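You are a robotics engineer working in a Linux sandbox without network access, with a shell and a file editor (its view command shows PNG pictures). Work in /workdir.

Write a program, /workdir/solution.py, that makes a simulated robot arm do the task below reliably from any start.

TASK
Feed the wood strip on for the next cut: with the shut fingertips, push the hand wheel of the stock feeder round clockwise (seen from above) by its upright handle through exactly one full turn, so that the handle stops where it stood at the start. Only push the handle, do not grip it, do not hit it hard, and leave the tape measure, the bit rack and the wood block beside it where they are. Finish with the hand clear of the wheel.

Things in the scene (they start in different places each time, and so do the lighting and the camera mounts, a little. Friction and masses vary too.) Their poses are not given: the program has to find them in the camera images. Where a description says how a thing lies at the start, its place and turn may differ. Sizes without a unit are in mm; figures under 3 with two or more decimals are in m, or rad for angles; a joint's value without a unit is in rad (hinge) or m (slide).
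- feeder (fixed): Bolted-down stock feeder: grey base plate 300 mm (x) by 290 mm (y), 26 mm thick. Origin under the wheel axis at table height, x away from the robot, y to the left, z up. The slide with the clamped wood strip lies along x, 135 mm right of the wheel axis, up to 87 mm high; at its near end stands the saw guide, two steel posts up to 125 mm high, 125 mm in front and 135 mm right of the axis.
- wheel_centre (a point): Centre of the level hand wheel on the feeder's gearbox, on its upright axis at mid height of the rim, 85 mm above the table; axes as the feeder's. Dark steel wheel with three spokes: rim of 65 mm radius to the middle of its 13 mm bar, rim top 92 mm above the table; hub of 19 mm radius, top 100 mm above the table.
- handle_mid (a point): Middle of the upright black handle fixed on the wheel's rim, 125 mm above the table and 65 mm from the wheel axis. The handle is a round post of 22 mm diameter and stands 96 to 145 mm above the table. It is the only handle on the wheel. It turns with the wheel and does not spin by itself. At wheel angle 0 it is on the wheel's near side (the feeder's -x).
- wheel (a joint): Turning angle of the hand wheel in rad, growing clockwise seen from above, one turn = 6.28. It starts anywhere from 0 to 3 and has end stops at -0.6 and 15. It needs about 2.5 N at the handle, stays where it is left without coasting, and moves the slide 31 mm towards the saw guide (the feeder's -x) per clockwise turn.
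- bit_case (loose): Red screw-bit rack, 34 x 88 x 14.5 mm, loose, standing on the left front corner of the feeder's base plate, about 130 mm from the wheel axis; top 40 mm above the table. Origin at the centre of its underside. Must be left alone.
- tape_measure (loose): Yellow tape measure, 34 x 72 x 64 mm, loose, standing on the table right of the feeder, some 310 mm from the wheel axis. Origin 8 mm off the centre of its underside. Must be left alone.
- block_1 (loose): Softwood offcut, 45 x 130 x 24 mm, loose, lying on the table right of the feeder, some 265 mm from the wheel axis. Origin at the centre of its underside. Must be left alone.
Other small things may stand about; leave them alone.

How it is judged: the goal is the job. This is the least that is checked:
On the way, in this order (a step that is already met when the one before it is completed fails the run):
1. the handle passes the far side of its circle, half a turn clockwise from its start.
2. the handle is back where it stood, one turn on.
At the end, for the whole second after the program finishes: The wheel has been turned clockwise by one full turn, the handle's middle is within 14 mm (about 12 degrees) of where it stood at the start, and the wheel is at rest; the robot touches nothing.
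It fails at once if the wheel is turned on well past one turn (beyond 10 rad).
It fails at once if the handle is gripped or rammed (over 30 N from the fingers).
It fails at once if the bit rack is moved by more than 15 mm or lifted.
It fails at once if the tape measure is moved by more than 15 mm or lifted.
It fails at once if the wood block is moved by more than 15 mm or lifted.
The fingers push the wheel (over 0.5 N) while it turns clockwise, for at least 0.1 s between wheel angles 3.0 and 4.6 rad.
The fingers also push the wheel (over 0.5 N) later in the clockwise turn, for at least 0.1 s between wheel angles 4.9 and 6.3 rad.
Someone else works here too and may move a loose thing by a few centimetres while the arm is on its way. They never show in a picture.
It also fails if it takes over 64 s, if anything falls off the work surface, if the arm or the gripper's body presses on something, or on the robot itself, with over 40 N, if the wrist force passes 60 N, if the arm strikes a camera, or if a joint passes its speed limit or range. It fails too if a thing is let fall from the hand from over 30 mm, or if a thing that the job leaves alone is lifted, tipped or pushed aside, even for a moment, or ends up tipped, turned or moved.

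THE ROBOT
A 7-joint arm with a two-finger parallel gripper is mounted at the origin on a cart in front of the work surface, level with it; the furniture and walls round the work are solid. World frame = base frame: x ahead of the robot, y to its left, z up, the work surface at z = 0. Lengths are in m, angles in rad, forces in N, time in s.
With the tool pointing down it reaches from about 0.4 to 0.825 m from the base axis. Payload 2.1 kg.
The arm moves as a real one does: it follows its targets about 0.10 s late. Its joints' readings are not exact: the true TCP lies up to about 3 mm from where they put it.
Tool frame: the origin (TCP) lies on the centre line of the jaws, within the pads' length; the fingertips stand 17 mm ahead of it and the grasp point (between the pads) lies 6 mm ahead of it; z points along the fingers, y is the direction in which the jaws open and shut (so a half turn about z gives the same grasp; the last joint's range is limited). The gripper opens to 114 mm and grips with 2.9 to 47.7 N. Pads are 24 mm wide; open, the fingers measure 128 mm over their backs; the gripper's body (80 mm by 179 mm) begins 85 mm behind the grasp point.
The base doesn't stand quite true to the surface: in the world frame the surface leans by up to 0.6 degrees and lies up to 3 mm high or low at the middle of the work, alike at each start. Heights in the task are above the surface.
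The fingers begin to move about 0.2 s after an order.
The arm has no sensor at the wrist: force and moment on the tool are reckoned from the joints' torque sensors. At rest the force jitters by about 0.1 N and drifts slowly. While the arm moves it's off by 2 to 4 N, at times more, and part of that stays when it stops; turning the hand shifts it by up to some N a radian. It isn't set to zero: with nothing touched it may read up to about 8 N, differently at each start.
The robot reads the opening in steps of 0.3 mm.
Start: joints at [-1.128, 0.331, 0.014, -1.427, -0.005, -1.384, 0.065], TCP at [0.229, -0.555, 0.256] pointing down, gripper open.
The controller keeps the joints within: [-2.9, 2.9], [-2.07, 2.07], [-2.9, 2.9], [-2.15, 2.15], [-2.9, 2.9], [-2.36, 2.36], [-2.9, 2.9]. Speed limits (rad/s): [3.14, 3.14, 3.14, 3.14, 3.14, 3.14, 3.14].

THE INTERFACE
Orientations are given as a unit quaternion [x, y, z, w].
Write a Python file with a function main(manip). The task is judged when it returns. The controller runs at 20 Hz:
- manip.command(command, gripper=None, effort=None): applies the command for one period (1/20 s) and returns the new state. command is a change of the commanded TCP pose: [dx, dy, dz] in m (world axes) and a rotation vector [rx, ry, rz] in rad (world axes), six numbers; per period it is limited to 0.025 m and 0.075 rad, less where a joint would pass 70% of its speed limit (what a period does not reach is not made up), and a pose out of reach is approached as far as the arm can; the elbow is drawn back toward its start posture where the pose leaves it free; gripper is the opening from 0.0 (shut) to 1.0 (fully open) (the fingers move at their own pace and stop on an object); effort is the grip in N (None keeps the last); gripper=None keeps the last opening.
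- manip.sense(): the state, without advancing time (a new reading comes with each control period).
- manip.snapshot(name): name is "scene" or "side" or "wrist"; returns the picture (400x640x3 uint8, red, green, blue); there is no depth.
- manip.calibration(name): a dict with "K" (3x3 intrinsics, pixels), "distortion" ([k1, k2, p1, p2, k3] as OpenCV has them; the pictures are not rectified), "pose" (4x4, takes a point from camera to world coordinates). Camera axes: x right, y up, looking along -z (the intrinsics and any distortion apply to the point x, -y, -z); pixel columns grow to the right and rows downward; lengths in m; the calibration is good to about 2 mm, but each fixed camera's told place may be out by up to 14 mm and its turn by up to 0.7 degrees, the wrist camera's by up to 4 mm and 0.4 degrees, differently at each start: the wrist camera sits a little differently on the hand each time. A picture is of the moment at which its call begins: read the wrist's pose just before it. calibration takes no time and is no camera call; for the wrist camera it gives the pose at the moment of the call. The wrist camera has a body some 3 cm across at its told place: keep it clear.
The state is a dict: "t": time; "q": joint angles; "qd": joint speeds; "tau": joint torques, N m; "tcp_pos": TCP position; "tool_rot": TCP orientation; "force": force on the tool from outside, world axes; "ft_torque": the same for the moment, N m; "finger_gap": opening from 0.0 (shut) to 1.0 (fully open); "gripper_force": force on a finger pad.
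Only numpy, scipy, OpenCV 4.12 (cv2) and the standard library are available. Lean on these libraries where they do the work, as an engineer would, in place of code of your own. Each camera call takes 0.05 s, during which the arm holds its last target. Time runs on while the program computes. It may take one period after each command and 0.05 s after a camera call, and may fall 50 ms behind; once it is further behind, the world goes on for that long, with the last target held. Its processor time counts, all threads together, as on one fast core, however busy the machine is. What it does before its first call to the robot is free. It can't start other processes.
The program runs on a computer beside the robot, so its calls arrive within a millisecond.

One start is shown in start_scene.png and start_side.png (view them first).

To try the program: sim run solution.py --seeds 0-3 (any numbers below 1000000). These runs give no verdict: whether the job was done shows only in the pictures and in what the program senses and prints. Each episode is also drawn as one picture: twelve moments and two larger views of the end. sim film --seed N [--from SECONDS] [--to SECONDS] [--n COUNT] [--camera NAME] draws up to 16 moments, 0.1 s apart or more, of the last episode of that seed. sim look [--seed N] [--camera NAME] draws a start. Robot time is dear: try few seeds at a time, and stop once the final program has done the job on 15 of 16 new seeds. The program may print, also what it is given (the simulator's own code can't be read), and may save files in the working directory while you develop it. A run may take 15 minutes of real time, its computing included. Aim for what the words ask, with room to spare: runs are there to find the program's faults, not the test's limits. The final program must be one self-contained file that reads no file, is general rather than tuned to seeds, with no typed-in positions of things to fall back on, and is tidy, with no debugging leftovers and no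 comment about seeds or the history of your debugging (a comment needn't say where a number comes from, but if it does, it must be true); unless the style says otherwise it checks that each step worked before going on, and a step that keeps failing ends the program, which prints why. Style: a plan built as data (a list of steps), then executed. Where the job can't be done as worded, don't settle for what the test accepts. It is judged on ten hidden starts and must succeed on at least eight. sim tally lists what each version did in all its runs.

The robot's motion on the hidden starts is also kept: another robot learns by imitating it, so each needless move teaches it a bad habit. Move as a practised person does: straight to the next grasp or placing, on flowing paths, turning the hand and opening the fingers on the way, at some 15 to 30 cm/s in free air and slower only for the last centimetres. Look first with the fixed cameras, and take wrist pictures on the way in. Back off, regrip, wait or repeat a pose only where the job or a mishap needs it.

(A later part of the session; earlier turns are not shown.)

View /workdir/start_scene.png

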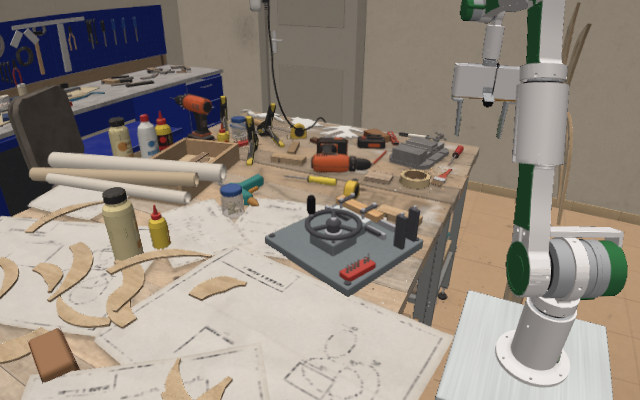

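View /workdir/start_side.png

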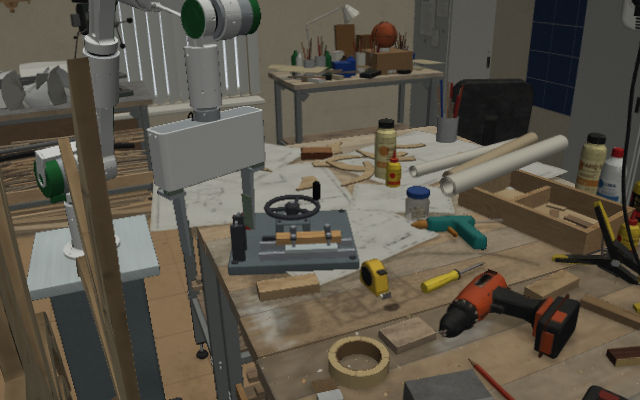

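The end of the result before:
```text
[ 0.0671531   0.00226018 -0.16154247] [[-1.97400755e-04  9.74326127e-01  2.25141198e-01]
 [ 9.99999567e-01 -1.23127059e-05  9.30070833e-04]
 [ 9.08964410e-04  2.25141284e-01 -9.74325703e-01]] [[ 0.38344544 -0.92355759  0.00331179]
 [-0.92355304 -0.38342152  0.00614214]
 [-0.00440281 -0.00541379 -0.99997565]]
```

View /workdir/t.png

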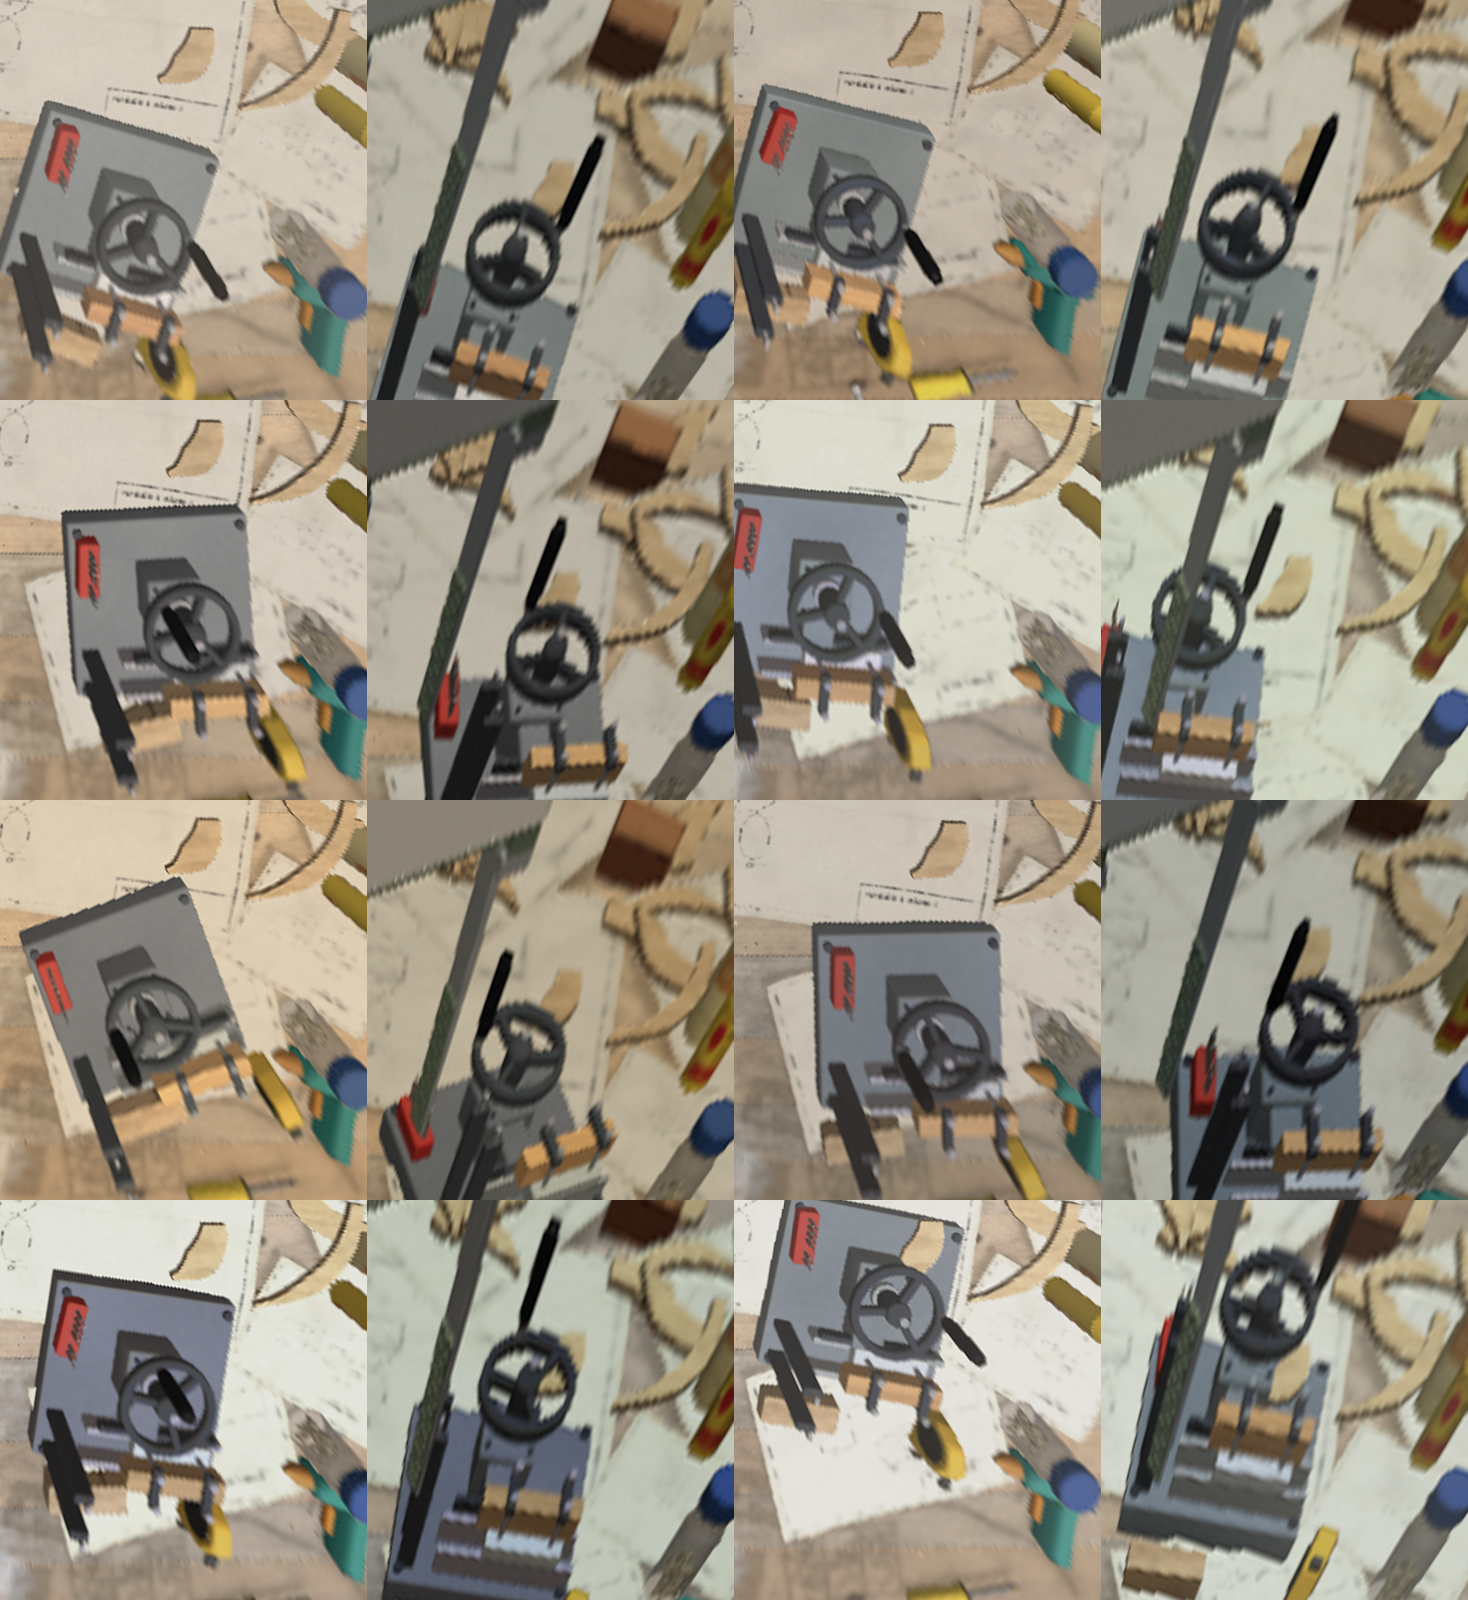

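```bash
cd /workdir; cat > vis.py <<'E'
import cv2, numpy as np
from scipy.spatial.transform import Rotation
cv2.setNumThreads(1)
RIM_RADIUS=.065; RIM_Z=.085
def unit(a):
    a=np.asarray(a,float); return np.stack([np.cos(a),np.sin(a),np.zeros_like(a)],-1)
class View:
    def __init__(self, image, cal):
        self.rgb=image
        self.shade=np.log(image.max(axis=2).astype(np.float32)+8)
        self.K=cal['K']; self.dist=cal['distortion']; self.R=cal['pose'][:3,:3]; self.eye=cal['pose'][:3,3]
    def project(self,P):
        p=(P-self.eye)@self.R; d=np.maximum(-p[...,2],1e-3)
        x=p[...,0]/d; y=-p[...,1]/d
        r2=np.minimum(x*x+y*y,2); k1,k2,p1,p2,k3=self.dist
        f=1+r2*(k1+r2*(k2+r2*k3))
        return np.stack([self.K[0,0]*x*f+self.K[0,2],self.K[1,1]*y*f+self.K[1,2]],-1)
    def sample(self,P):
        uv=self.project(P).astype(np.float32)
        return cv2.remap(self.shade,uv.reshape(len(uv),-1,2),None,cv2.INTER_LINEAR,borderMode=cv2.BORDER_REPLICATE).reshape(P.shape[:-1])
def ring_map(view,mid,half,cell):
    n=int(half/cell); m=int(.085/cell)+1
    ax=np.arange(-n-m,n+m+1)*cell
    X,Y=np.meshgrid(mid[0]+ax,mid[1]+ax,indexing='ij')
    top=view.sample(np.stack([X,Y,np.full_like(X,RIM_Z)],-1))
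    def sh(d):
        i,j=m+np.rint(d[:2]/cell).astype(int); return top[i:i+2*n+1,j:j+2*n+1]
    S=0;A=np.linspace(0,2*np.pi,40,endpoint=False)
    for u in unit(A):
        sight=view.eye-np.array([mid[0],mid[1],RIM_Z])
        w=.0065*np.hypot(1,sight@u/sight[2])+.004
        r=sh(u*RIM_RADIUS)
        S=S+np.clip(np.minimum(sh(u*(RIM_RADIUS-w)),sh(u*(RIM_RADIUS+w)))-r,-.1,.25)
    return S/len(A)/.25,X[m:-m,m:-m],Y[m:-m,m:-m]
def handle_scores(view,c,A):
    base=c+RIM_RADIUS*unit(A)
    s=np.cross(base-view.eye,[0,0,1]); s/=np.linalg.norm(s,axis=1,keepdims=True)
    z=np.linspace(.025,.052,6)[:,None]*[0,0,1]
    def at(o): return view.sample(base[:,None]+z+o*s[:,None])
    core=(at(-.005)+at(0)+at(.005))/3
    return ((at(-.017)+at(.017))/2-core).mean(1)*.5-(core.mean(1)-np.median(core))*.5
E
cat > t1.py <<'E'
from vis import *
import pickle,glob,time
for f in sorted(glob.glob('d/p_*.pkl')):
    D=pickle.load(open(f,'rb'))
    for n in('scene','side'):
        t=time.time();v=View(*D[n]);S,X,Y=ring_map(v,(.6,0),.3,.003)
        k=S.argmax();c=np.array([X.flat[k],Y.flat[k],RIM_Z])
        s2=S[np.hypot(X-c[0],Y-c[1])>.03].max()
        A=np.radians(np.arange(0,360,2));h=handle_scores(v,c,A);j=h.argmax()
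        h2=h[np.cos(A-A[j])<.85].max()
        print(n,c.round(3),'%.2f %.2f'%(S.max(),s2),2*j,'%.2f %.2f'%(h[j],h2),'%.3f'%(time.time()-t))
E
python3 t1.py
```

```text
scene [ 0.513 -0.114  0.085] 0.59 0.28 10 0.96 0.66 0.033
side [ 0.516 -0.138  0.085] 0.91 0.44 16 2.34 1.24 0.034
scene [ 0.486 -0.081  0.085] 0.47 0.24 358 1.72 0.49 0.030
side [ 0.516 -0.096  0.085] 0.78 0.43 2 2.35 1.75 0.027
scene [ 0.582 -0.093  0.085] 0.74 0.39 134 1.39 0.26 0.021
side [ 0.576 -0.135  0.085] 0.90 0.38 136 2.21 1.62 0.024
scene [ 0.447 -0.063  0.085] 0.66 0.33 10 0.83 0.59 0.020
side [ 0.444 -0.084  0.085] 0.65 0.39 12 1.29 0.84 0.026
scene [ 0.525 -0.081  0.085] 0.67 0.26 170 1.56 0.44 0.033
side [ 0.525 -0.138  0.085] 0.80 0.43 170 2.23 1.38 0.036
scene [ 0.606 -0.12   0.085] 0.61 0.32 168 0.83 0.36 0.030
side [ 0.606 -0.105  0.085] 0.77 0.41 168 2.22 1.53 0.034
scene [ 0.549 -0.051  0.085] 0.72 0.34 106 1.58 0.33 0.024
side [ 0.534 -0.036  0.085] 0.80 0.45 100 2.53 0.70 0.026
scene [0.54  0.09  0.085] 0.61 0.33 352 1.15 0.43 0.024
side [0.546 0.087 0.085] 0.89 0.40 356 1.34 1.30 0.015
```

```bash
cd /workdir; cat vis.py > probe2.py; cat >> probe2.py <<'E'
import pickle,time
def coarse(views):
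    A=np.zeros((3,3));b=np.zeros(3);H=0;ang=np.radians(np.arange(0,360,2))
    A[2,2]=1/.003**2;b[2]=RIM_Z/.003**2
    for v in views:
        S,X,Y=ring_map(v,(.6,0),.3,.003);k=S.argmax();c=np.array([X.flat[k],Y.flat[k],RIM_Z])
        d=c-v.eye;L=np.linalg.norm(d);d/=L;W=(np.eye(3)-np.outer(d,d))/(.008**2+(.007*L)**2)
        A+=W;b+=W@c;H=H+handle_scores(v,c,ang)
    return np.linalg.solve(A,b),ang[H.argmax()]
def main(manip):
    s=manip.sense();out={'w':[],'log':[]}
    for n in ('scene','side'): out[n]=(manip.snapshot(n),manip.calibration(n))
    c,a=coarse([View(*out[n]) for n in('scene','side')]);out['c']=c,a
    s=manip.sense();p=s['tcp_pos'].copy();R=Rotation.from_quat(s['tool_rot'])
    y0=np.arctan2(*R.as_matrix()[1::-1,0]);yaw=(a-0+np.pi/2)%np.pi-np.pi/2
    print(c,a,y0,yaw)
    def go(p1,yaw,T,shots=()):
        nonlocal p,R
        R1=Rotation.from_euler('xz',[np.pi,yaw]);n=int(T*20);p0=p.copy();rv=(R1*R.inv()).as_rotvec();l=0
        for i in range(1,n+1):
            u=i/n;u=u*u*(3-2*u)
            s=manip.command(np.r_[(p1-p0)*(u-l),rv*(u-l)],gripper=0.);l=u
            out['log'].append((p0+(p1-p0)*u,s))
            if i in shots: snap()
        p=p1;R=R1
    def snap():
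        s=manip.sense();cal=manip.calibration('wrist');out['w'].append((manip.snapshot('wrist'),cal,s))
    def rest():
        for i in range(8): out['log'].append((p,manip.command(np.zeros(6))))
        snap();s=manip.sense();print(s['tcp_pos']-p,s['q'],s['finger_gap'],(Rotation.from_quat(s['tool_rot'])*R.inv()).as_rotvec())
    b=c+.065*unit(a+.6)
    go(np.r_[b[:2],.26],yaw,3.5,(40,48,56,62));rest()
    go(np.r_[b[:2],.19],yaw,1);rest()
    for n in ('scene','side'): out[n+'2']=(manip.snapshot(n),manip.calibration(n))
    pickle.dump(out,open('/workdir/d/q_%d.pkl'%time.time_ns(),'wb'))
E
sim run probe2.py --seeds 8-11; cat > v3.py <<'E'
import pickle,glob,cv2,numpy as np
Ds=[pickle.load(open(f,'rb')) for f in sorted(glob.glob('d/q_*.pkl'))]
cv2.imwrite('t.png',np.vstack([np.hstack([D['w'][i][0] for i in (2,4,5)]) for D in Ds])[...,::-1])
cv2.imwrite('t2.png',np.vstack([np.hstack([cv2.resize(D[n][0][60:260,200:440],None,fx=3,fy=3,interpolation=cv2.INTER_CUBIC) for n in ('scene2','side2')]) for D in Ds[:2]])[...,::-1])
E
python3 v3.py
```

View /workdir/t.png

View /workdir/t2.png

```text
seed 8: ran (7.1 s)
  peaks (forces smoothed over 0.04 s; joint_speed as a share of its limit): {'wrist_N': 1.77, 'joint_speed': 0.14}
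  printed:
    [ 0.51086761 -0.02164388  0.08488576] 2.8623399732707004 -1.1772623454780626 -0.2792526803190931
    [-0.00289091 -0.00084484  0.0027794 ] [-0.21510048 -0.01629237  0.20665713 -1.8171706  -0.00321433 -1.3373646
      0.27299914] 0.00503787211555399 [-0.00649307 -0.00295426 -0.0014726 ]
    [-0.00445637 -0.00115089  0.0015285 ] [-0.09266546  0.04686572  0.08698101 -1.91837317 -0.01212503 -1.17659949
      0.27990677] 0.00503787211555399 [-7.12495773e-03  7.75908657e-05 -1.77622281e-03]
seed 9: ran (7.17 s, 0.07 s of it while the program computed)
  peaks (forces smoothed over 0.04 s; joint_speed as a share of its limit): {'wrist_N': 1.6, 'joint_speed': 0.13}
  printed:
    [ 0.59034322 -0.17548348  0.08439769] 2.3387411976724017 -1.1772639068864443 -0.8028514559173914
    [-0.00287307 -0.00094953  0.00279366] [-0.36700132  0.19936077  0.16305002 -1.57796225 -0.04023767 -1.36611448
      0.60570238] 0.00503787211555399 [-0.00727288  0.00061041 -0.00182555]
    [-0.00392866 -0.00070024  0.00191261] [-0.29687417  0.25074321  0.079941   -1.67758619 -0.02864671 -1.21537349
      0.59508405] 0.00503787211555399 [-0.00661086  0.00270616 -0.00165622]
seed 10: ran (7.17 s, 0.07 s of it while the program computed)
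  peaks (forces smoothed over 0.04 s; joint_speed as a share of its limit): {'wrist_N': 1.58, 'joint_speed': 0.12}
  printed:
    [ 0.59089587 -0.16207537  0.08531782] 2.792526803190927 -1.1772656419257232 -0.3490658503988655
    [-0.00279236 -0.00100129  0.00279204] [-0.40725271  0.20798812  0.17901295 -1.56735732 -0.04379787 -1.36536508
      0.12748104] 0.00503787211555399 [-0.00692396 -0.0027884  -0.00166525]
    [-0.0039616  -0.00066058  0.00183554] [-0.33304158  0.2594423   0.09041728 -1.66624498 -0.03100202 -1.2151847
      0.11582207] 0.00503787211555399 [-0.00617783 -0.00040464 -0.00164338]
seed 11: ran (7.1 s)
  peaks (forces smoothed over 0.04 s; joint_speed as a share of its limit): {'wrist_N': 1.83, 'joint_speed': 0.2}
  printed:
    [ 0.52246909 -0.08086267  0.08533348] 1.3264502315156905 -1.1772659103115708 1.3264502315156905
    [-0.00313469 -0.00250741  0.00279946] [-0.20427955  0.07829446  0.25182998 -1.71803697 -0.01798494 -1.34115058
     -1.27146223] 0.00503787211555399 [ 0.00229792 -0.00650086 -0.00420481]
    [-0.00466241 -0.00103444  0.00139303] [-0.08136797  0.13938671  0.12473252 -1.81437025 -0.01584769 -1.18597472
     -1.2766877 ] 0.00503787211555399 [ 0.00272257 -0.00285901 -0.00169336]
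seed 8 drawn, picture: /workdir/pics/film_12_8.png
seed 9 drawn, picture: /workdir/pics/film_12_9.png
seed 10 drawn, picture: /workdir/pics/film_12_10.png
seed 11 drawn, picture: /workdir/pics/film_12_11.png
4 run
```

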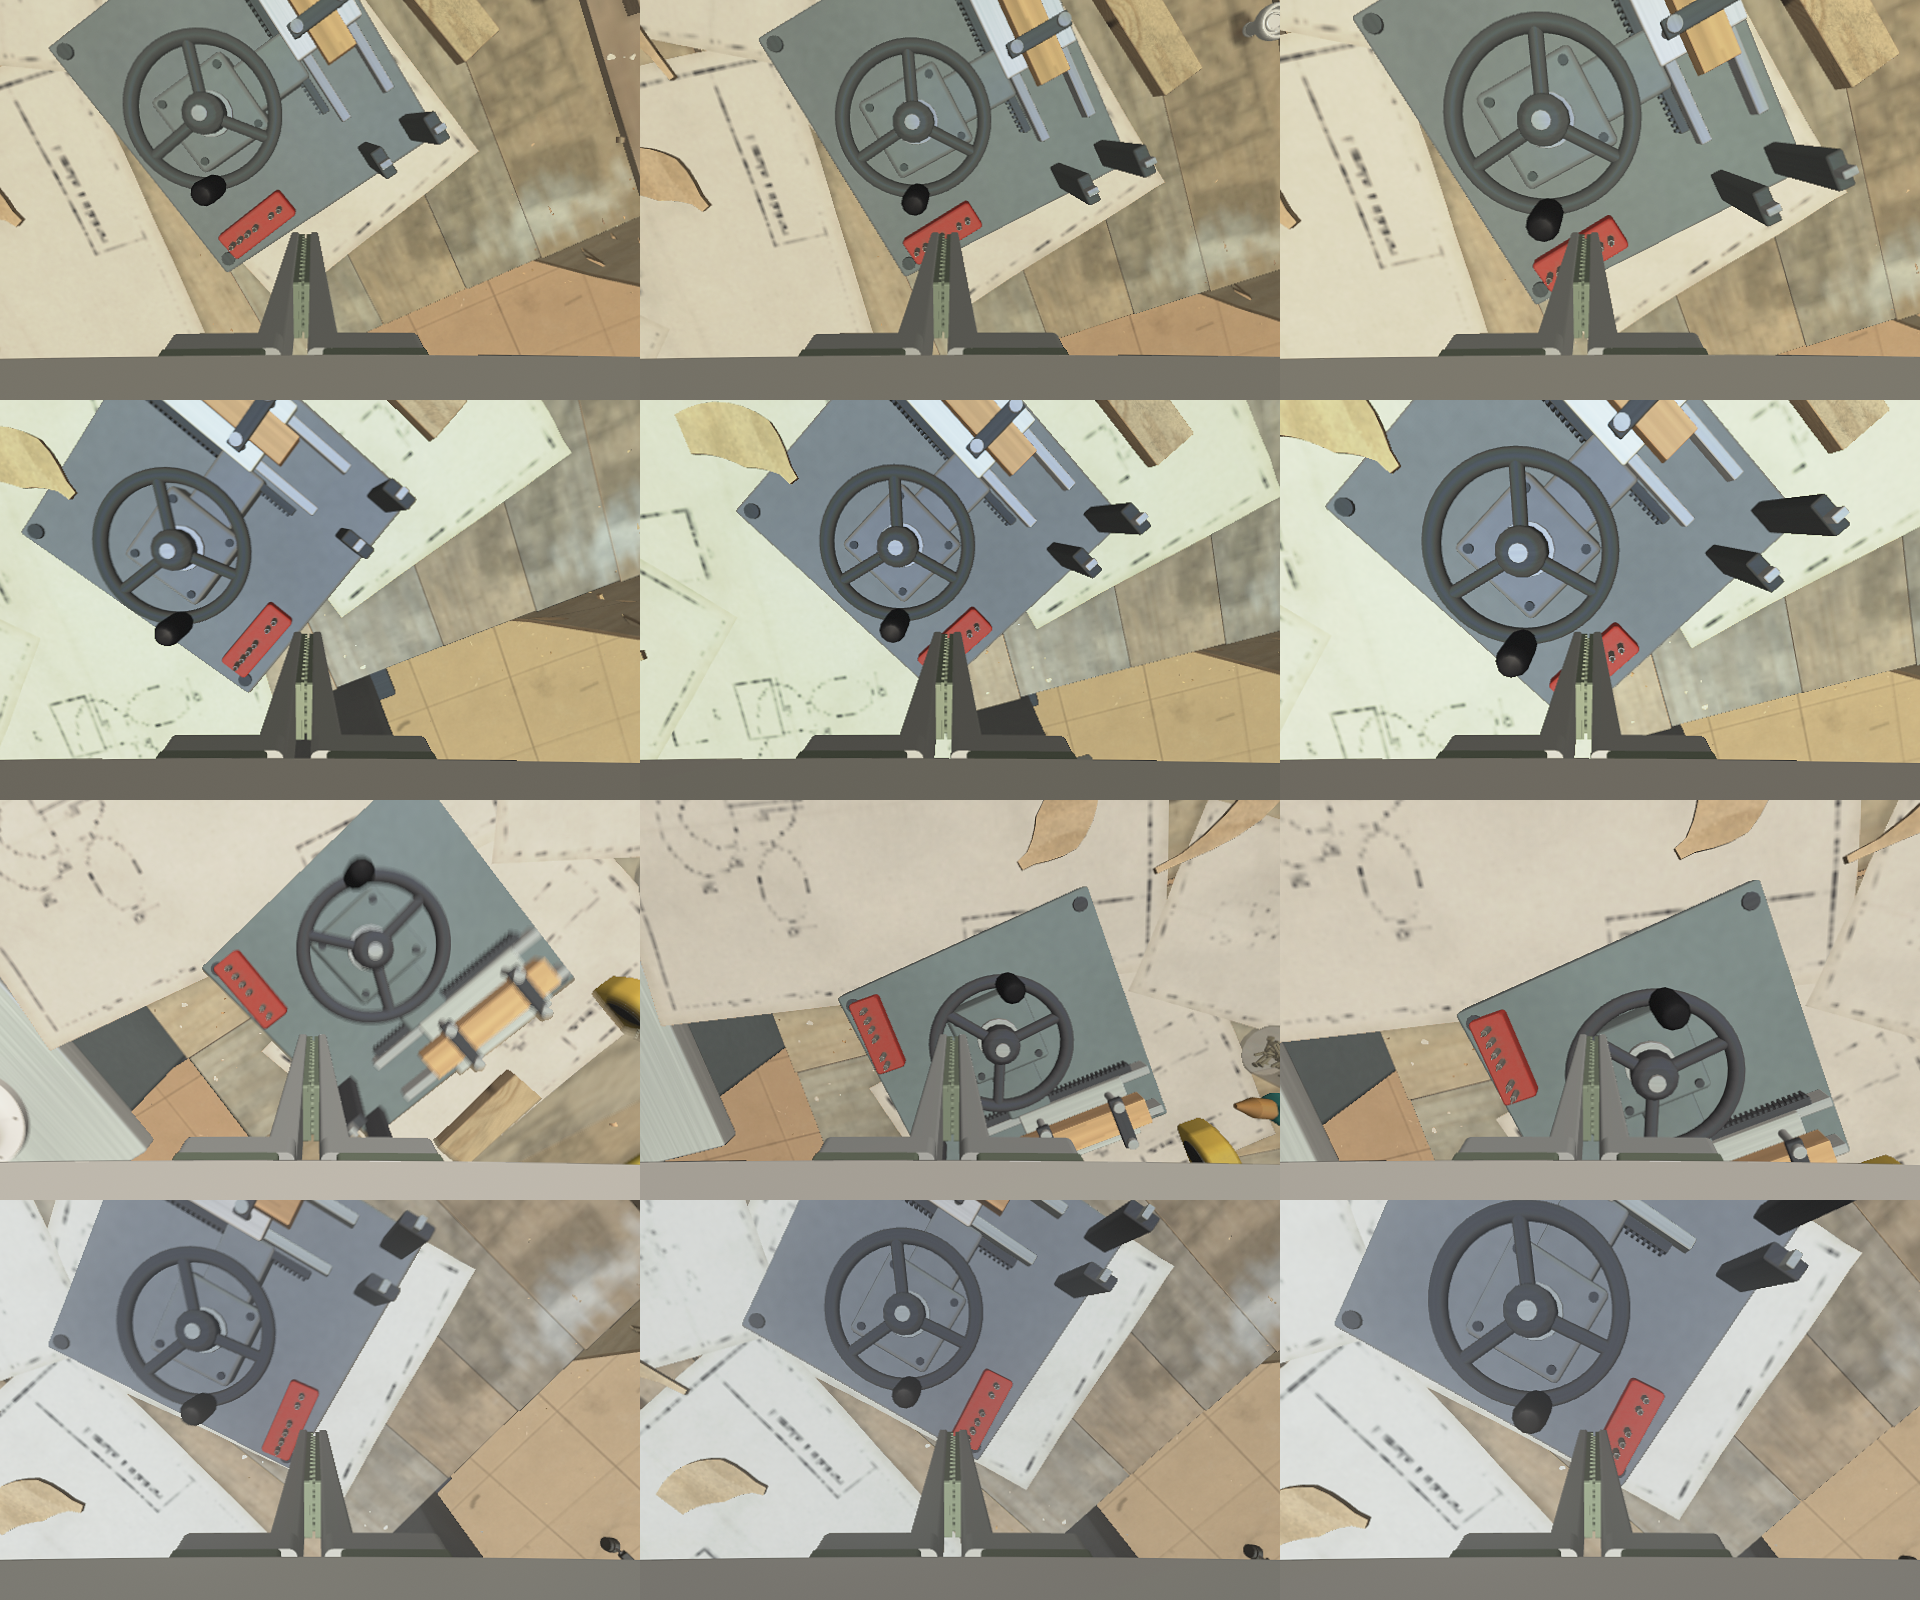

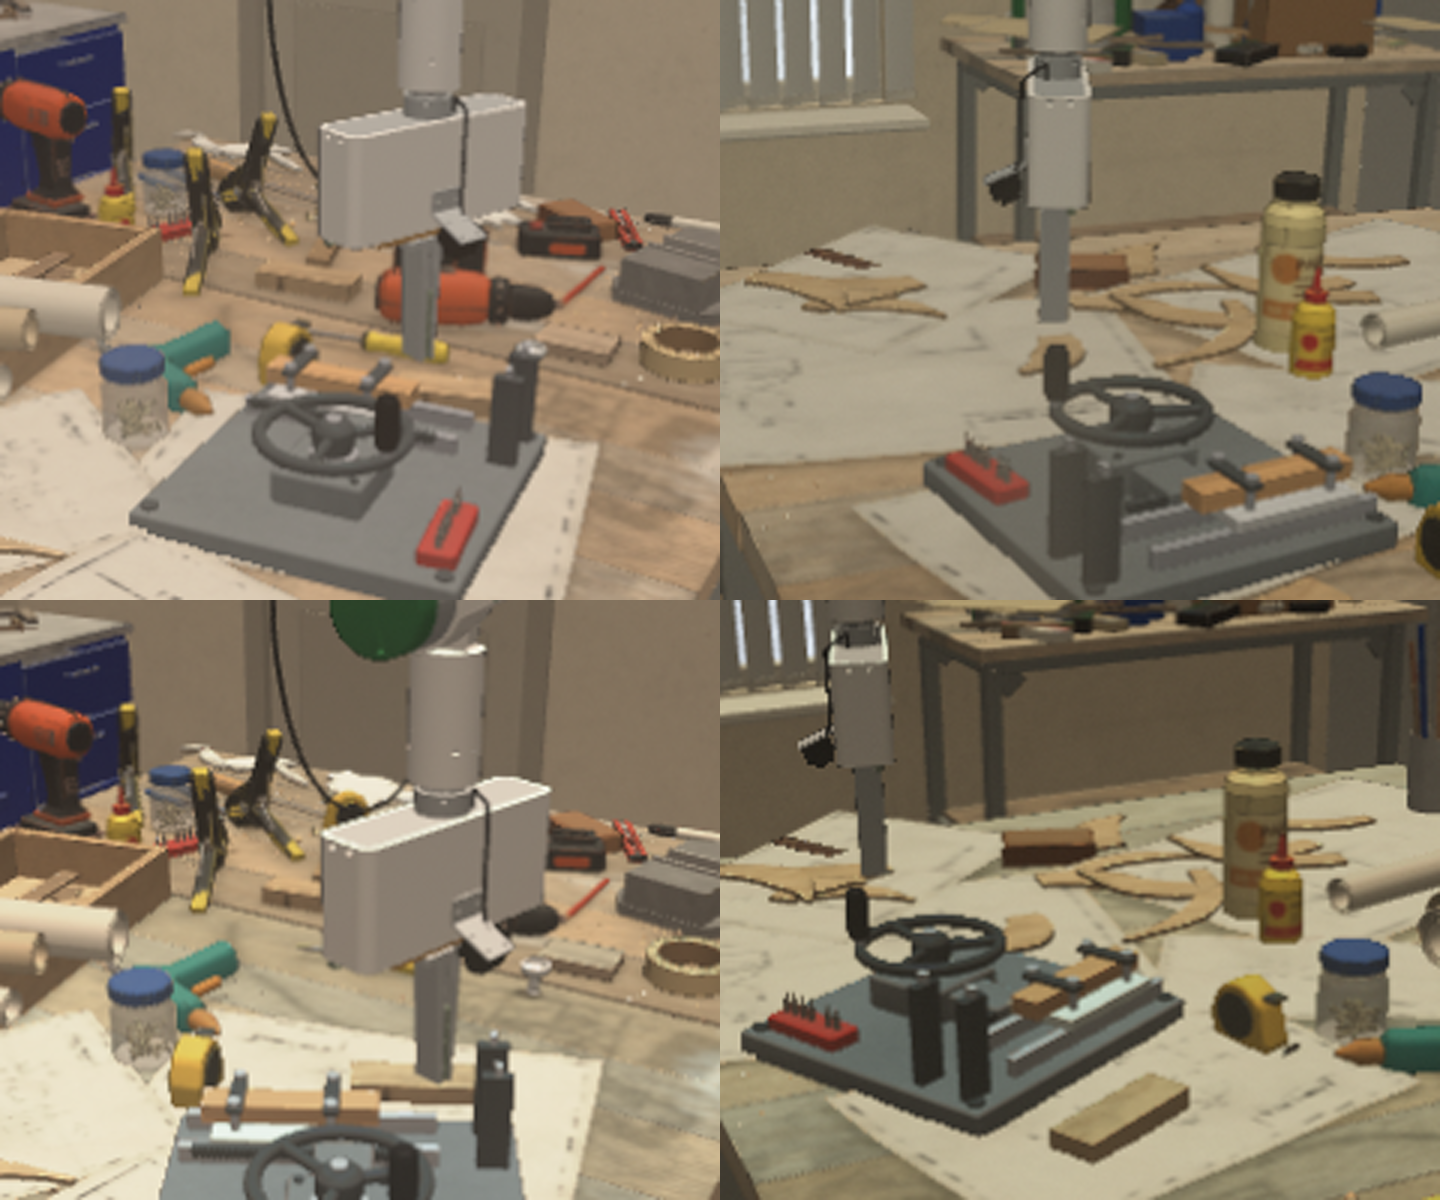

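```bash
cd /workdir; cat > t2.py <<'E'
import pickle,glob,cv2,numpy as np
from scipy.optimize import least_squares
from scipy.spatial.transform import Rotation as R
np.set_printoptions(precision=4,suppress=True,linewidth=160)
Ds=[pickle.load(open(f,'rb')) for f in sorted(glob.glob('d/q_*.pkl'))]
L=Ds[0]['log']
for i in range(2,len(L),4): print(i,round(L[i][1]['t'],2),(L[i][1]['tcp_pos']-L[i-2][0])*1e3,(L[i][1]['tcp_pos']-L[i-1][0])*1e3,L[i][1]['force'].round(1),round(L[i][1]['finger_gap'],2))
S=[s for D in Ds for _,s in D['log']][::3]
def fk(q,p,sg=(1,1,1,-1,1,-1)):
    M=R.identity();x=np.zeros(3)
    offs={1:[0,0,p[0]],3:[p[4],0,p[1]],5:[p[5],0,p[2]]}
    for i in range(6):
        if i in offs:x=x+M.apply(offs[i])
        M=M*R.from_euler('zy'[i%2],q[i]*sg[i])
    return x+M.apply([p[6],0,p[3]])
r=least_squares(lambda p:np.concatenate([fk(s['q'],p)-s['tcp_pos'] for s in S]),[.3,.4,.4,.4,0,0,0]);print(r.x,abs(r.fun).max())
for z in(.127,.2,.26):
  for x in (.34,.36,.38,.4,.42):
    e=least_squares(lambda a:(fk([0,a[0],0,a[1],0,a[0]-a[1]-np.pi],r.x)-[x,0,z]),[0,-2]);print(x,z,e.x)
E
python3 t2.py
```

```text
2 0.32 [-0.2995 -0.2909  0.0144] [-0.8309 -0.9651  0.0014] [1.2 4.2 2.6] 1.0
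6 0.52 [-2.3237 -1.7756  2.3685] [-4.1594 -4.1046  2.3236] [-0.3  2.5  2. ] 0.87
10 0.72 [-2.3397 -0.5208  2.8608] [-5.3141 -4.2945  2.788 ] [-0.3  2.   1.9] 0.63
14 0.92 [-1.7031  0.3514  2.9869] [-5.6505 -4.6569  2.8904] [-1.4  3.3  2.3] 0.4
18 1.12 [-1.4397  0.7453  2.9814] [-6.1945 -5.2874  2.8651] [-0.4  3.4  0.7] 0.16
22 1.32 [-1.3194  0.9404  2.9549] [-6.716  -5.9066  2.823 ] [0.1 0.9 2.4] 0.01
26 1.52 [-1.2398  1.0558  2.9359] [-7.1126 -6.3954  2.7923] [0.7 2.5 2.9] 0.01
30 1.72 [-1.1882  1.1207  2.9174] [-7.3715 -6.7245  2.7662] [0.9 1.7 2. ] 0.01
34 1.92 [-1.1721  1.1383  2.8956] [-7.5003 -6.8908  2.7408] [-1.4  1.7  1.2] 0.01
38 2.12 [-1.0375  1.2888  2.8685] [-7.345  -6.7139  2.7143] [-0.4  1.7  1.1] 0.01
42 2.37 [-3.6734 -1.6635  2.8082] [-9.7945 -9.4299  2.6585] [-0.1 -0.5  2.8] 0.01
46 2.57 [-0.7581  2.4336  2.2324] [-6.5273 -4.8862  2.0913] [1.2 1.4 3.2] 0.01
50 2.82 [-3.5243 -1.0963  3.0523] [-8.776  -7.7594  2.9239] [0.  1.3 1.7] 0.01
54 3.02 [-1.432   1.1379  2.8268] [-6.0005 -4.6585  2.7151] [-0.3  0.4  2.9] 0.01
58 3.27 [-3.0957 -0.9522  2.7735] [-6.8153 -5.6716  2.6826] [0.9 0.2 3. ] 0.01
62 3.52 [2.2326 4.6827 2.7172] [-0.4726  1.2505  2.6511] [3.  1.4 1.1] 0.01
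66 3.72 [-2.8636 -0.4149  2.7568] [-4.3887 -2.35    2.7195] [1.1 0.3 2.9] 0.01
70 3.92 [-0.7523  1.5291  2.753 ] [-0.9317  1.3014  2.7486] [1.6 1.2 2. ] 0.01
74 4.12 [-2.3947 -0.642   2.7948] [-2.3947 -0.642   2.7948] [2.2 1.7 1.1] 0.01
78 4.37 [-2.8042 -0.9599  2.7764] [-2.8042 -0.9599  2.7764] [2.  2.2 1.5] 0.01
82 4.57 [-2.0102 -1.3276  3.9789] [-2.0102 -1.3276  7.0064] [-0.1  1.   4.1] 0.01
86 4.77 [-1.8251 -1.2259  2.379 ] [-1.8251 -1.2259  7.2965] [-0.7  3.1  3.2] 0.01
90 4.97 [-2.6106 -1.0127  1.6599] [-2.6106 -1.0127  6.7874] [1.1 3.2 3.5] 0.01
94 5.17 [-2.9089 -0.9272  1.9411] [-2.9089 -0.9272  5.5986] [0.4 0.8 3.9] 0.01
98 5.37 [-3.021  -0.9025  2.8266] [-3.021  -0.9025  3.3341] [1.2 2.  2.8] 0.01
102 5.57 [-3.2807 -0.8505  2.4776] [-3.2807 -0.8505  2.4776] [0.9 2.8 3.7] 0.01
[3.8684 0.5068 0.4641 3.9825 0.0056 0.0244 0.0162] 0.054584286606357224
0.34 0.127 [-0.0613 -2.1864]
0.36 0.127 [-0.021  -2.1477]
0.38 0.127 [ 0.0182 -2.108 ]
0.4 0.127 [ 0.0564 -2.0673]
0.42 0.127 [ 0.0938 -2.0256]
0.34 0.2 [-0.1471 -2.0817]
0.36 0.2 [-0.1052 -2.0456]
0.38 0.2 [-0.0643 -2.0082]
0.4 0.2 [-0.0242 -1.9697]
0.42 0.2 [ 0.0152 -1.9301]
0.34 0.26 [-0.1926 -1.9816]
0.36 0.26 [-0.1507 -1.9473]
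0.38 0.26 [-0.1095 -1.9117]
0.4 0.26 [-0.069  -1.8748]
0.42 0.26 [-0.0291 -1.8366]
```

```bash
cd /workdir; cat > t3.py <<'E'
exec(open('t2.py').read().split('L=Ds')[0])
import itertools
S=[s for D in Ds for _,s in D['log']][::9]
def fk(q,p,sg):
    M=R.identity();x=np.zeros(3)
    offs={1:[0,p[7],p[0]],3:[p[4],p[8],p[1]],5:[p[5],p[9],p[2]]}
    for i in range(6):
        if i in offs:x=x+M.apply(offs[i])
        M=M*R.from_euler('zy'[i%2],q[i]*sg[i])
    return x+M.apply([p[6],0,p[3]])
for a,b in itertools.product((1,-1),(1,-1)):
  sg=(1,1,a,-1,b,-1)
  r=least_squares(lambda p:np.concatenate([fk(s['q'],p,sg)-s['tcp_pos'] for s in S]+[1e-3*(p[3:4]-.4)]),[.3,.4,.4,.4,0,0,0,0,0,0]);print(sg,r.x,abs(r.fun).max())
  if abs(r.fun).max()<.003:
   for z in(.127,.2):
    for x in (.34,.36,.38,.4,.42):
     e=least_squares(lambda a:(fk([a[2],a[0],0,a[1],0,a[0]-a[1]-np.pi],r.x,sg)-[x,0,z]),[0,-2,0]);print(x,z,e.x)
E
python3 t3.py
cat >> vis.py <<'E'
from scipy.optimize import least_squares
from scipy.ndimage import gaussian_filter1d
def bar_offsets(view,points,across,half,reach,step=.0004):
    """Offset of a dark bar's middle from each point, and its contrast."""
    n=int(reach/step);k=int(round(half/step))
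    o=np.arange(-n-k,n+k+1)*step
    P=points[:,None]+o[None,:,None]*across[:,None]
    g=gaussian_filter1d(view.sample(P),.001/step,axis=1,order=1)/step*.0025
    sc=np.minimum(-g[:,:-2*k],g[:,2*k:])+.25*(g[:,2*k:]-g[:,:-2*k])
    j=sc.argmax(1)
    return (j-n)*step,sc.max(1)
E
cat > t4.py <<'E'
from vis import *
import pickle,glob
Ds=[pickle.load(open(f,'rb')) for f in sorted(glob.glob('d/q_*.pkl'))]
o=[]
for D in Ds:
    c,a=D['c'];print('coarse',c,np.degrees(a))
    for i,(im,cal,s) in enumerate(D['w']):
        v=View(im,cal);S,X,Y=ring_map(v,c,.03,.0015);k=S.argmax();c2=np.array([X.flat[k],Y.flat[k],RIM_Z]);print(i,c2.round(4),S.max().round(2))
        if i in(2,5):
            A,Rr=np.meshgrid(a+np.radians(np.arange(-180,180,.4)),np.arange(0,.09,.0004))
            uv=v.project(c2+Rr[...,None]*unit(A)).astype('f4');o.append(cv2.remap(im,uv,None,cv2.INTER_LINEAR))
cv2.imwrite('t.png',np.vstack([np.hstack(o[i:i+2]) for i in range(0,8,2)])[...,::-1])
E
python3 t4.py
```

View /workdir/t.png

```text
(1, 1, 1, -1, 1, -1) [ 0.2137  0.475   0.4515  0.3232 -0.      0.     -0.      0.0664 -0.0673 -0.0361] 7.675644918028025e-05
0.34 0.127 [-0.0987 -2.22    0.1089]
0.36 0.127 [-0.0542 -2.1797  0.1028]
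0.38 0.127 [-0.011  -2.1382  0.0974]
0.4 0.127 [ 0.0311 -2.0956  0.0925]
0.42 0.127 [ 0.0721 -2.052   0.0881]
0.34 0.2 [-0.18   -2.1079  0.1089]
0.36 0.2 [-0.1344 -2.0703  0.1028]
0.38 0.2 [-0.0899 -2.0314  0.0974]
0.4 0.2 [-0.0463 -1.9912  0.0925]
0.42 0.2 [-0.0036 -1.9497  0.0881]
(1, 1, 1, -1, -1, -1) [-0.123   0.4724  0.4508 -0.0133  0.0004 -0.0028 -0.0003  0.0704 -0.1505  0.043 ] 0.0023099160072985736
0.34 0.127 [-0.1031 -2.2235  0.1096]
0.36 0.127 [-0.0582 -2.183   0.1035]
0.38 0.127 [-0.0146 -2.1414  0.098 ]
0.4 0.127 [ 0.0277 -2.0987  0.0931]
0.42 0.127 [ 0.069  -2.0548  0.0887]
0.34 0.2 [-0.1834 -2.1108  0.1096]
0.36 0.2 [-0.1376 -2.0731  0.1035]
0.38 0.2 [-0.0928 -2.034   0.098 ]
0.4 0.2 [-0.049  -1.9937  0.0931]
0.42 0.2 [-0.006  -1.952   0.0887]
(1, 1, -1, -1, 1, -1) [-0.5115  0.6333  0.4324 -0.1446 -0.0273 -0.0979  0.0293 -0.1693  0.3244 -0.0752] 0.1490648562332815
(1, 1, -1, -1, -1, -1) [ 2.401   0.6639  0.4228  2.7811 -0.038  -0.0777  0.0124 -0.142   0.2516 -0.029 ] 0.1646010568609958
coarse [ 0.59089587 -0.16207537  0.08531782] 160.0
0 [ 0.6014 -0.1696  0.085 ] 0.46
1 [ 0.5969 -0.1711  0.085 ] 0.71
2 [ 0.5969 -0.1696  0.085 ] 0.9
3 [ 0.6014 -0.1696  0.085 ] 0.88
4 [ 0.5969 -0.1696  0.085 ] 0.92
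5 [ 0.5969 -0.1696  0.085 ] 0.92
coarse [ 0.51086761 -0.02164388  0.08488576] 164.0
0 [ 0.4989 -0.0126  0.085 ] 0.5
1 [ 0.4989 -0.0111  0.085 ] 0.74
2 [ 0.5004 -0.0111  0.085 ] 0.83
3 [ 0.5034 -0.0066  0.085 ] 0.86
4 [ 0.5049 -0.0081  0.085 ] 0.87
5 [ 0.5049 -0.0081  0.085 ] 0.83
coarse [ 0.52246909 -0.08086267  0.08533348] 76.0
0 [ 0.524  -0.0869  0.085 ] 0.51
1 [ 0.524  -0.0854  0.085 ] 0.61
2 [ 0.527  -0.0824  0.085 ] 0.93
3 [ 0.5285 -0.0824  0.085 ] 0.81
4 [ 0.5285 -0.0824  0.085 ] 0.59
5 [ 0.5255 -0.0884  0.085 ] 0.47
coarse [ 0.59034322 -0.17548348  0.08439769] 134.0
0 [ 0.6023 -0.1905  0.085 ] 0.49
1 [ 0.5993 -0.1875  0.085 ] 0.77
2 [ 0.6008 -0.1875  0.085 ] 0.78
3 [ 0.6068 -0.1845  0.085 ] 0.85
4 [ 0.6023 -0.1875  0.085 ] 0.87
5 [ 0.6023 -0.1875  0.085 ] 0.85
```

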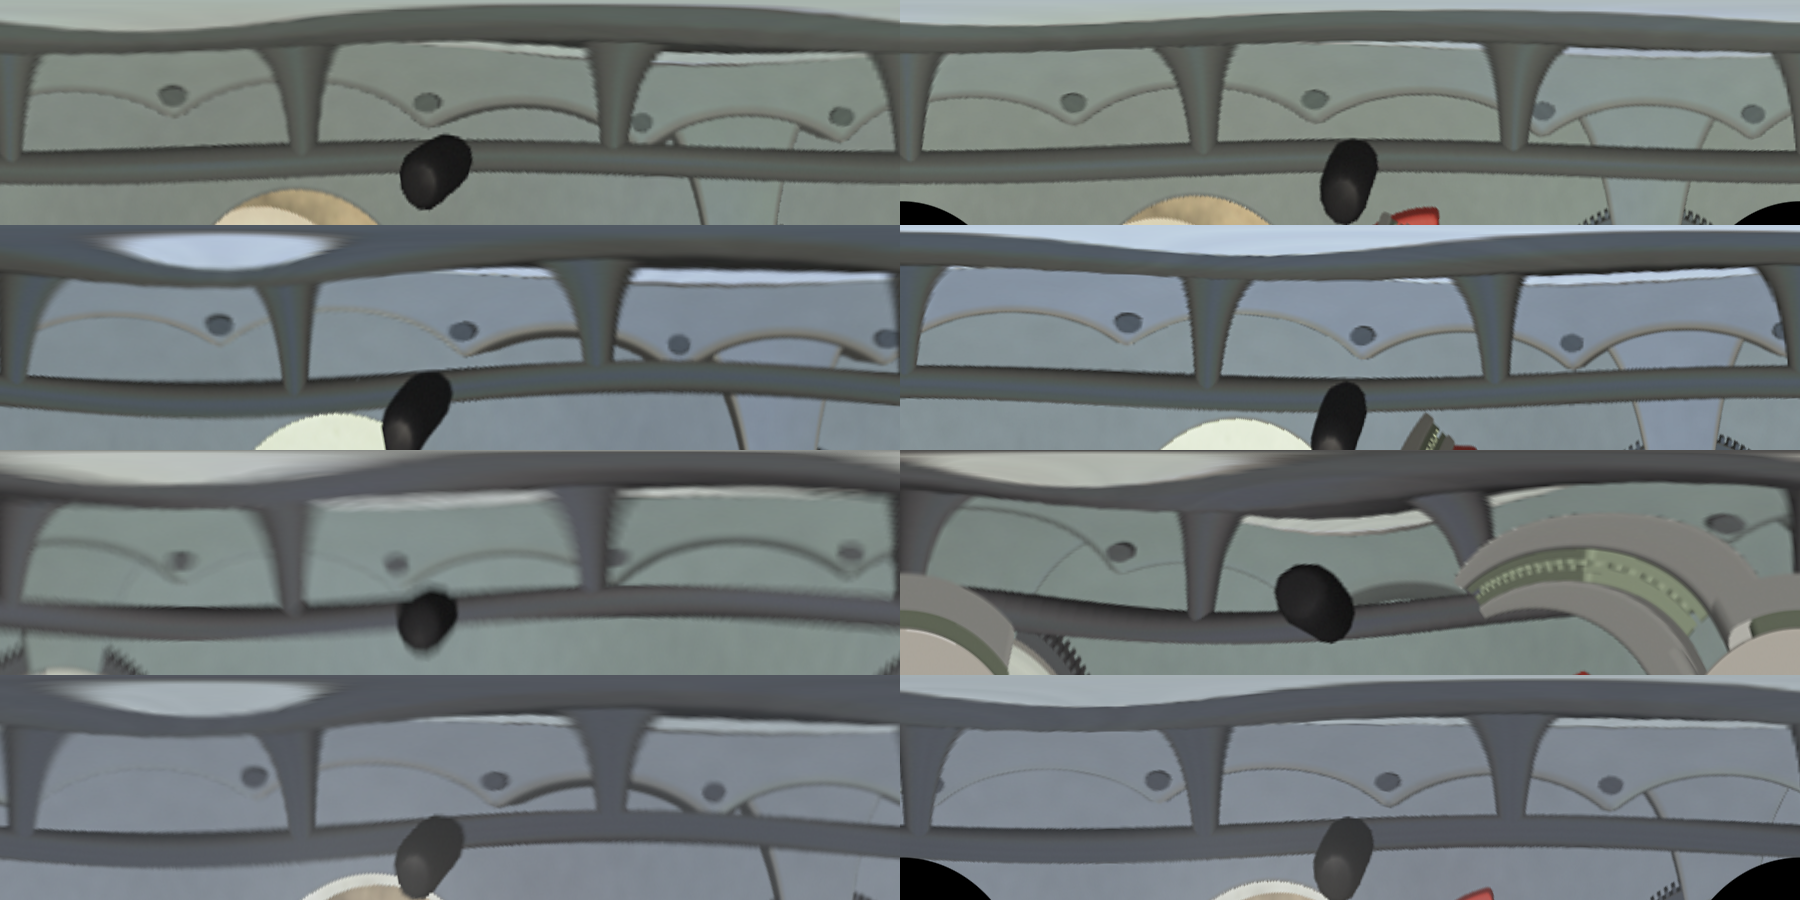

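```bash
cd /workdir; cat >> vis.py <<'E'
def fit_wheel(view,c,a,dbg=False):
    c=np.array(c,float)
    rim=np.linspace(0.3,2*np.pi-.3,60);sp=np.repeat([np.pi/3,np.pi,-np.pi/3],8)
    rel=np.r_[rim,sp];rad=np.r_[np.full(60,RIM_RADIUS),np.tile(np.linspace(.028,.052,8),3)]
    isp=np.arange(len(rel))>=60
    for reach in (.012,.005,.003):
        P=c+rad[:,None]*unit(a+rel);n=unit(a+rel+isp*np.pi/2)
        ray=P-view.eye;slope=(ray*n).sum(1)/ray[:,2]
        wid=np.hypot(1,slope)*np.where(isp,.005/.0065,1)
        off,con=bar_offsets(view,P,n*wid[:,None],.0065,reach);off*=wid
        ok=con>.04
        J=np.c_[n[:,:2],-slope,rad*isp]
        f=lambda d:np.r_[(J@d-off)[ok]/.0005,(c[2]+d[2]-RIM_Z)/.005]
        d=least_squares(f,np.zeros(4),jac=lambda d:np.r_[J[ok]/.0005,[[0,0,200,0]]],loss='cauchy',f_scale=reach/.003,x_scale=[.001,.001,.003,.02],max_nfev=15).x
        c+=d[:3];a+=d[3]
    good=ok&(abs(J@d-off)<.001)
    return c,a,good[~isp].mean(),good[isp].mean(),np.median(con)
E
cat > t4.py <<'E'
from vis import *
import pickle,glob,time
Ds=[pickle.load(open(f,'rb')) for f in sorted(glob.glob('d/q_*.pkl'))]
o=[]
for D in Ds:
    c,a=D['c'];print('coarse',c,np.degrees(a))
    for i,(im,cal,s) in enumerate(D['w']):
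        t=time.time();v=View(im,cal);S,X,Y=ring_map(v,c,.045,.003);k=S.argmax();c2=np.array([X.flat[k],Y.flat[k],RIM_Z])
        A=a+np.radians(np.arange(-40,41,2));h=handle_scores(v,c2,A)
        c3,a3,*q=fit_wheel(v,c2,a)
        print(i,(c3*1e3).round(1),np.degrees(a3).round(1),np.round(q,2),'h',np.degrees(A[h.argmax()]).round(),h.max().round(2),handle_scores(v,c3,a3+np.array([0,2.094,-2.094])).round(2),round(time.time()-t,3),s['tcp_pos'].round(3))
E
python3 t4.py
```

```text
coarse [ 0.59089587 -0.16207537  0.08531782] 160.0
0 [ 600.7 -167.7   79.6] 163.4 [0.55 0.88 0.21] h 174.0 1.17 [1.29 0.04 0.02] 0.055 [ 0.398 -0.34   0.26 ]
1 [ 599.4 -169.8   83.7] 163.3 [0.98 1.   0.64] h 170.0 1.28 [ 1.1   0.2  -0.15] 0.028 [ 0.447 -0.275  0.26 ]
2 [ 599.4 -169.8   83.6] 163.3 [0.98 1.   0.66] h 168.0 1.29 [ 0.88  0.22 -0.25] 0.027 [ 0.49  -0.225  0.262]
3 [ 599.5 -169.8   83.3] 163.3 [1.   1.   0.67] h 170.0 1.14 [ 0.86  0.15 -0.12] 0.024 [ 0.508 -0.201  0.262]
4 [ 599.5 -169.8   83.2] 163.3 [0.98 1.   0.7 ] h 170.0 0.99 [ 0.81  0.05 -0.12] 0.027 [ 0.525 -0.179  0.263]
5 [ 599.3 -170.    83.1] 163.4 [0.98 1.   0.7 ] h 166.0 1.14 [ 0.98  0.01 -0.09] 0.024 [ 0.524 -0.179  0.192]
coarse [ 0.51086761 -0.02164388  0.08488576] 164.0
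0 [502.   -5.6  83.6] 165.3 [0.48 0.33 0.11] h 170.0 0.88 [ 1.23 -0.2   0.06] 0.027 [ 0.353 -0.263  0.26 ]
1 [502.3  -7.3  85.1] 164.7 [0.88 0.96 0.62] h 166.0 1.33 [ 1.38 -0.05 -0.09] 0.025 [ 0.389 -0.179  0.261]
2 [502.3  -7.1  85.4] 164.7 [0.95 1.   0.75] h 168.0 1.31 [ 1.11  0.11 -0.1 ] 0.021 [ 0.416 -0.108  0.261]
3 [502.5  -7.3  85.8] 164.7 [0.97 1.   0.75] h 172.0 1.29 [ 0.94  0.15 -0.19] 0.027 [ 0.433 -0.071  0.262]
4 [502.3  -7.8  86.1] 164.7 [1.   1.   0.81] h 168.0 1.24 [ 0.81  0.18 -0.27] 0.022 [ 0.446 -0.043  0.263]
5 [502.3  -7.6  86.2] 164.6 [1.   1.   0.83] h 168.0 1.39 [ 0.98  0.24 -0.27] 0.026 [ 0.445 -0.043  0.192]
coarse [ 0.52246909 -0.08086267  0.08533348] 76.0
0 [526.  -83.   82.8] 75.1 [0.45 0.67 0.15] h 40.0 0.41 [-0.28  0.22 -0.14] 0.027 [ 0.382 -0.25   0.261]
1 [528.4 -83.8  82.2] 75.0 [0.65 0.96 0.27] h 84.0 0.45 [ 0.09  0.29 -0.17] 0.025 [ 0.425 -0.162  0.261]
2 [531.1 -84.6  83.3] 75.0 [0.95 1.   0.42] h 78.0 1.29 [ 1.05  0.08 -0.18] 0.023 [ 0.461 -0.088  0.262]
3 [531.9 -84.5  83.5] 75.2 [0.83 1.   0.42] h 80.0 1.2 [ 0.98 -0.13  0.05] 0.025 [ 0.482 -0.051  0.262]
4 [531.6 -85.9  83.6] 74.6 [0.73 1.   0.52] h 76.0 1.1 [ 1.04 -0.17 -0.01] 0.03 [ 0.497 -0.022  0.263]
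5 [531.1 -85.6  83.5] 74.6 [0.62 0.92 0.42] h 76.0 1.08 [ 1.19 -0.01 -0.19] 0.037 [ 0.495 -0.021  0.192]
coarse [ 0.59034322 -0.17548348  0.08439769] 134.0
0 [ 604.7 -185.2   83.8] 138.4 [0.58 1.   0.37] h 134.0 0.88 [ 1.1  -0.07 -0.02] 0.033 [ 0.397 -0.331  0.26 ]
1 [ 604.8 -185.9   85.2] 138.4 [0.88 0.92 0.47] h 144.0 0.65 [ 0.65  0.02 -0.09] 0.026 [ 0.446 -0.264  0.26 ]
2 [ 605.3 -186.    85.4] 138.4 [0.97 0.96 0.52] h 146.0 0.64 [ 0.54  0.14 -0.14] 0.023 [ 0.488 -0.211  0.262]
3 [ 605.6 -186.4   85.5] 138.4 [1.   0.96 0.56] h 144.0 0.58 [ 0.43  0.16 -0.2 ] 0.022 [ 0.506 -0.186  0.262]
4 [ 605.4 -186.9   86. ] 138.4 [1.   1.   0.63] h 142.0 0.53 [ 0.43  0.06 -0.15] 0.022 [ 0.524 -0.163  0.263]
5 [ 605.1 -186.6   85.9] 138.4 [0.97 1.   0.66] h 144.0 0.62 [ 0.51 -0.01 -0.13] 0.023 [ 0.523 -0.163  0.192]
```

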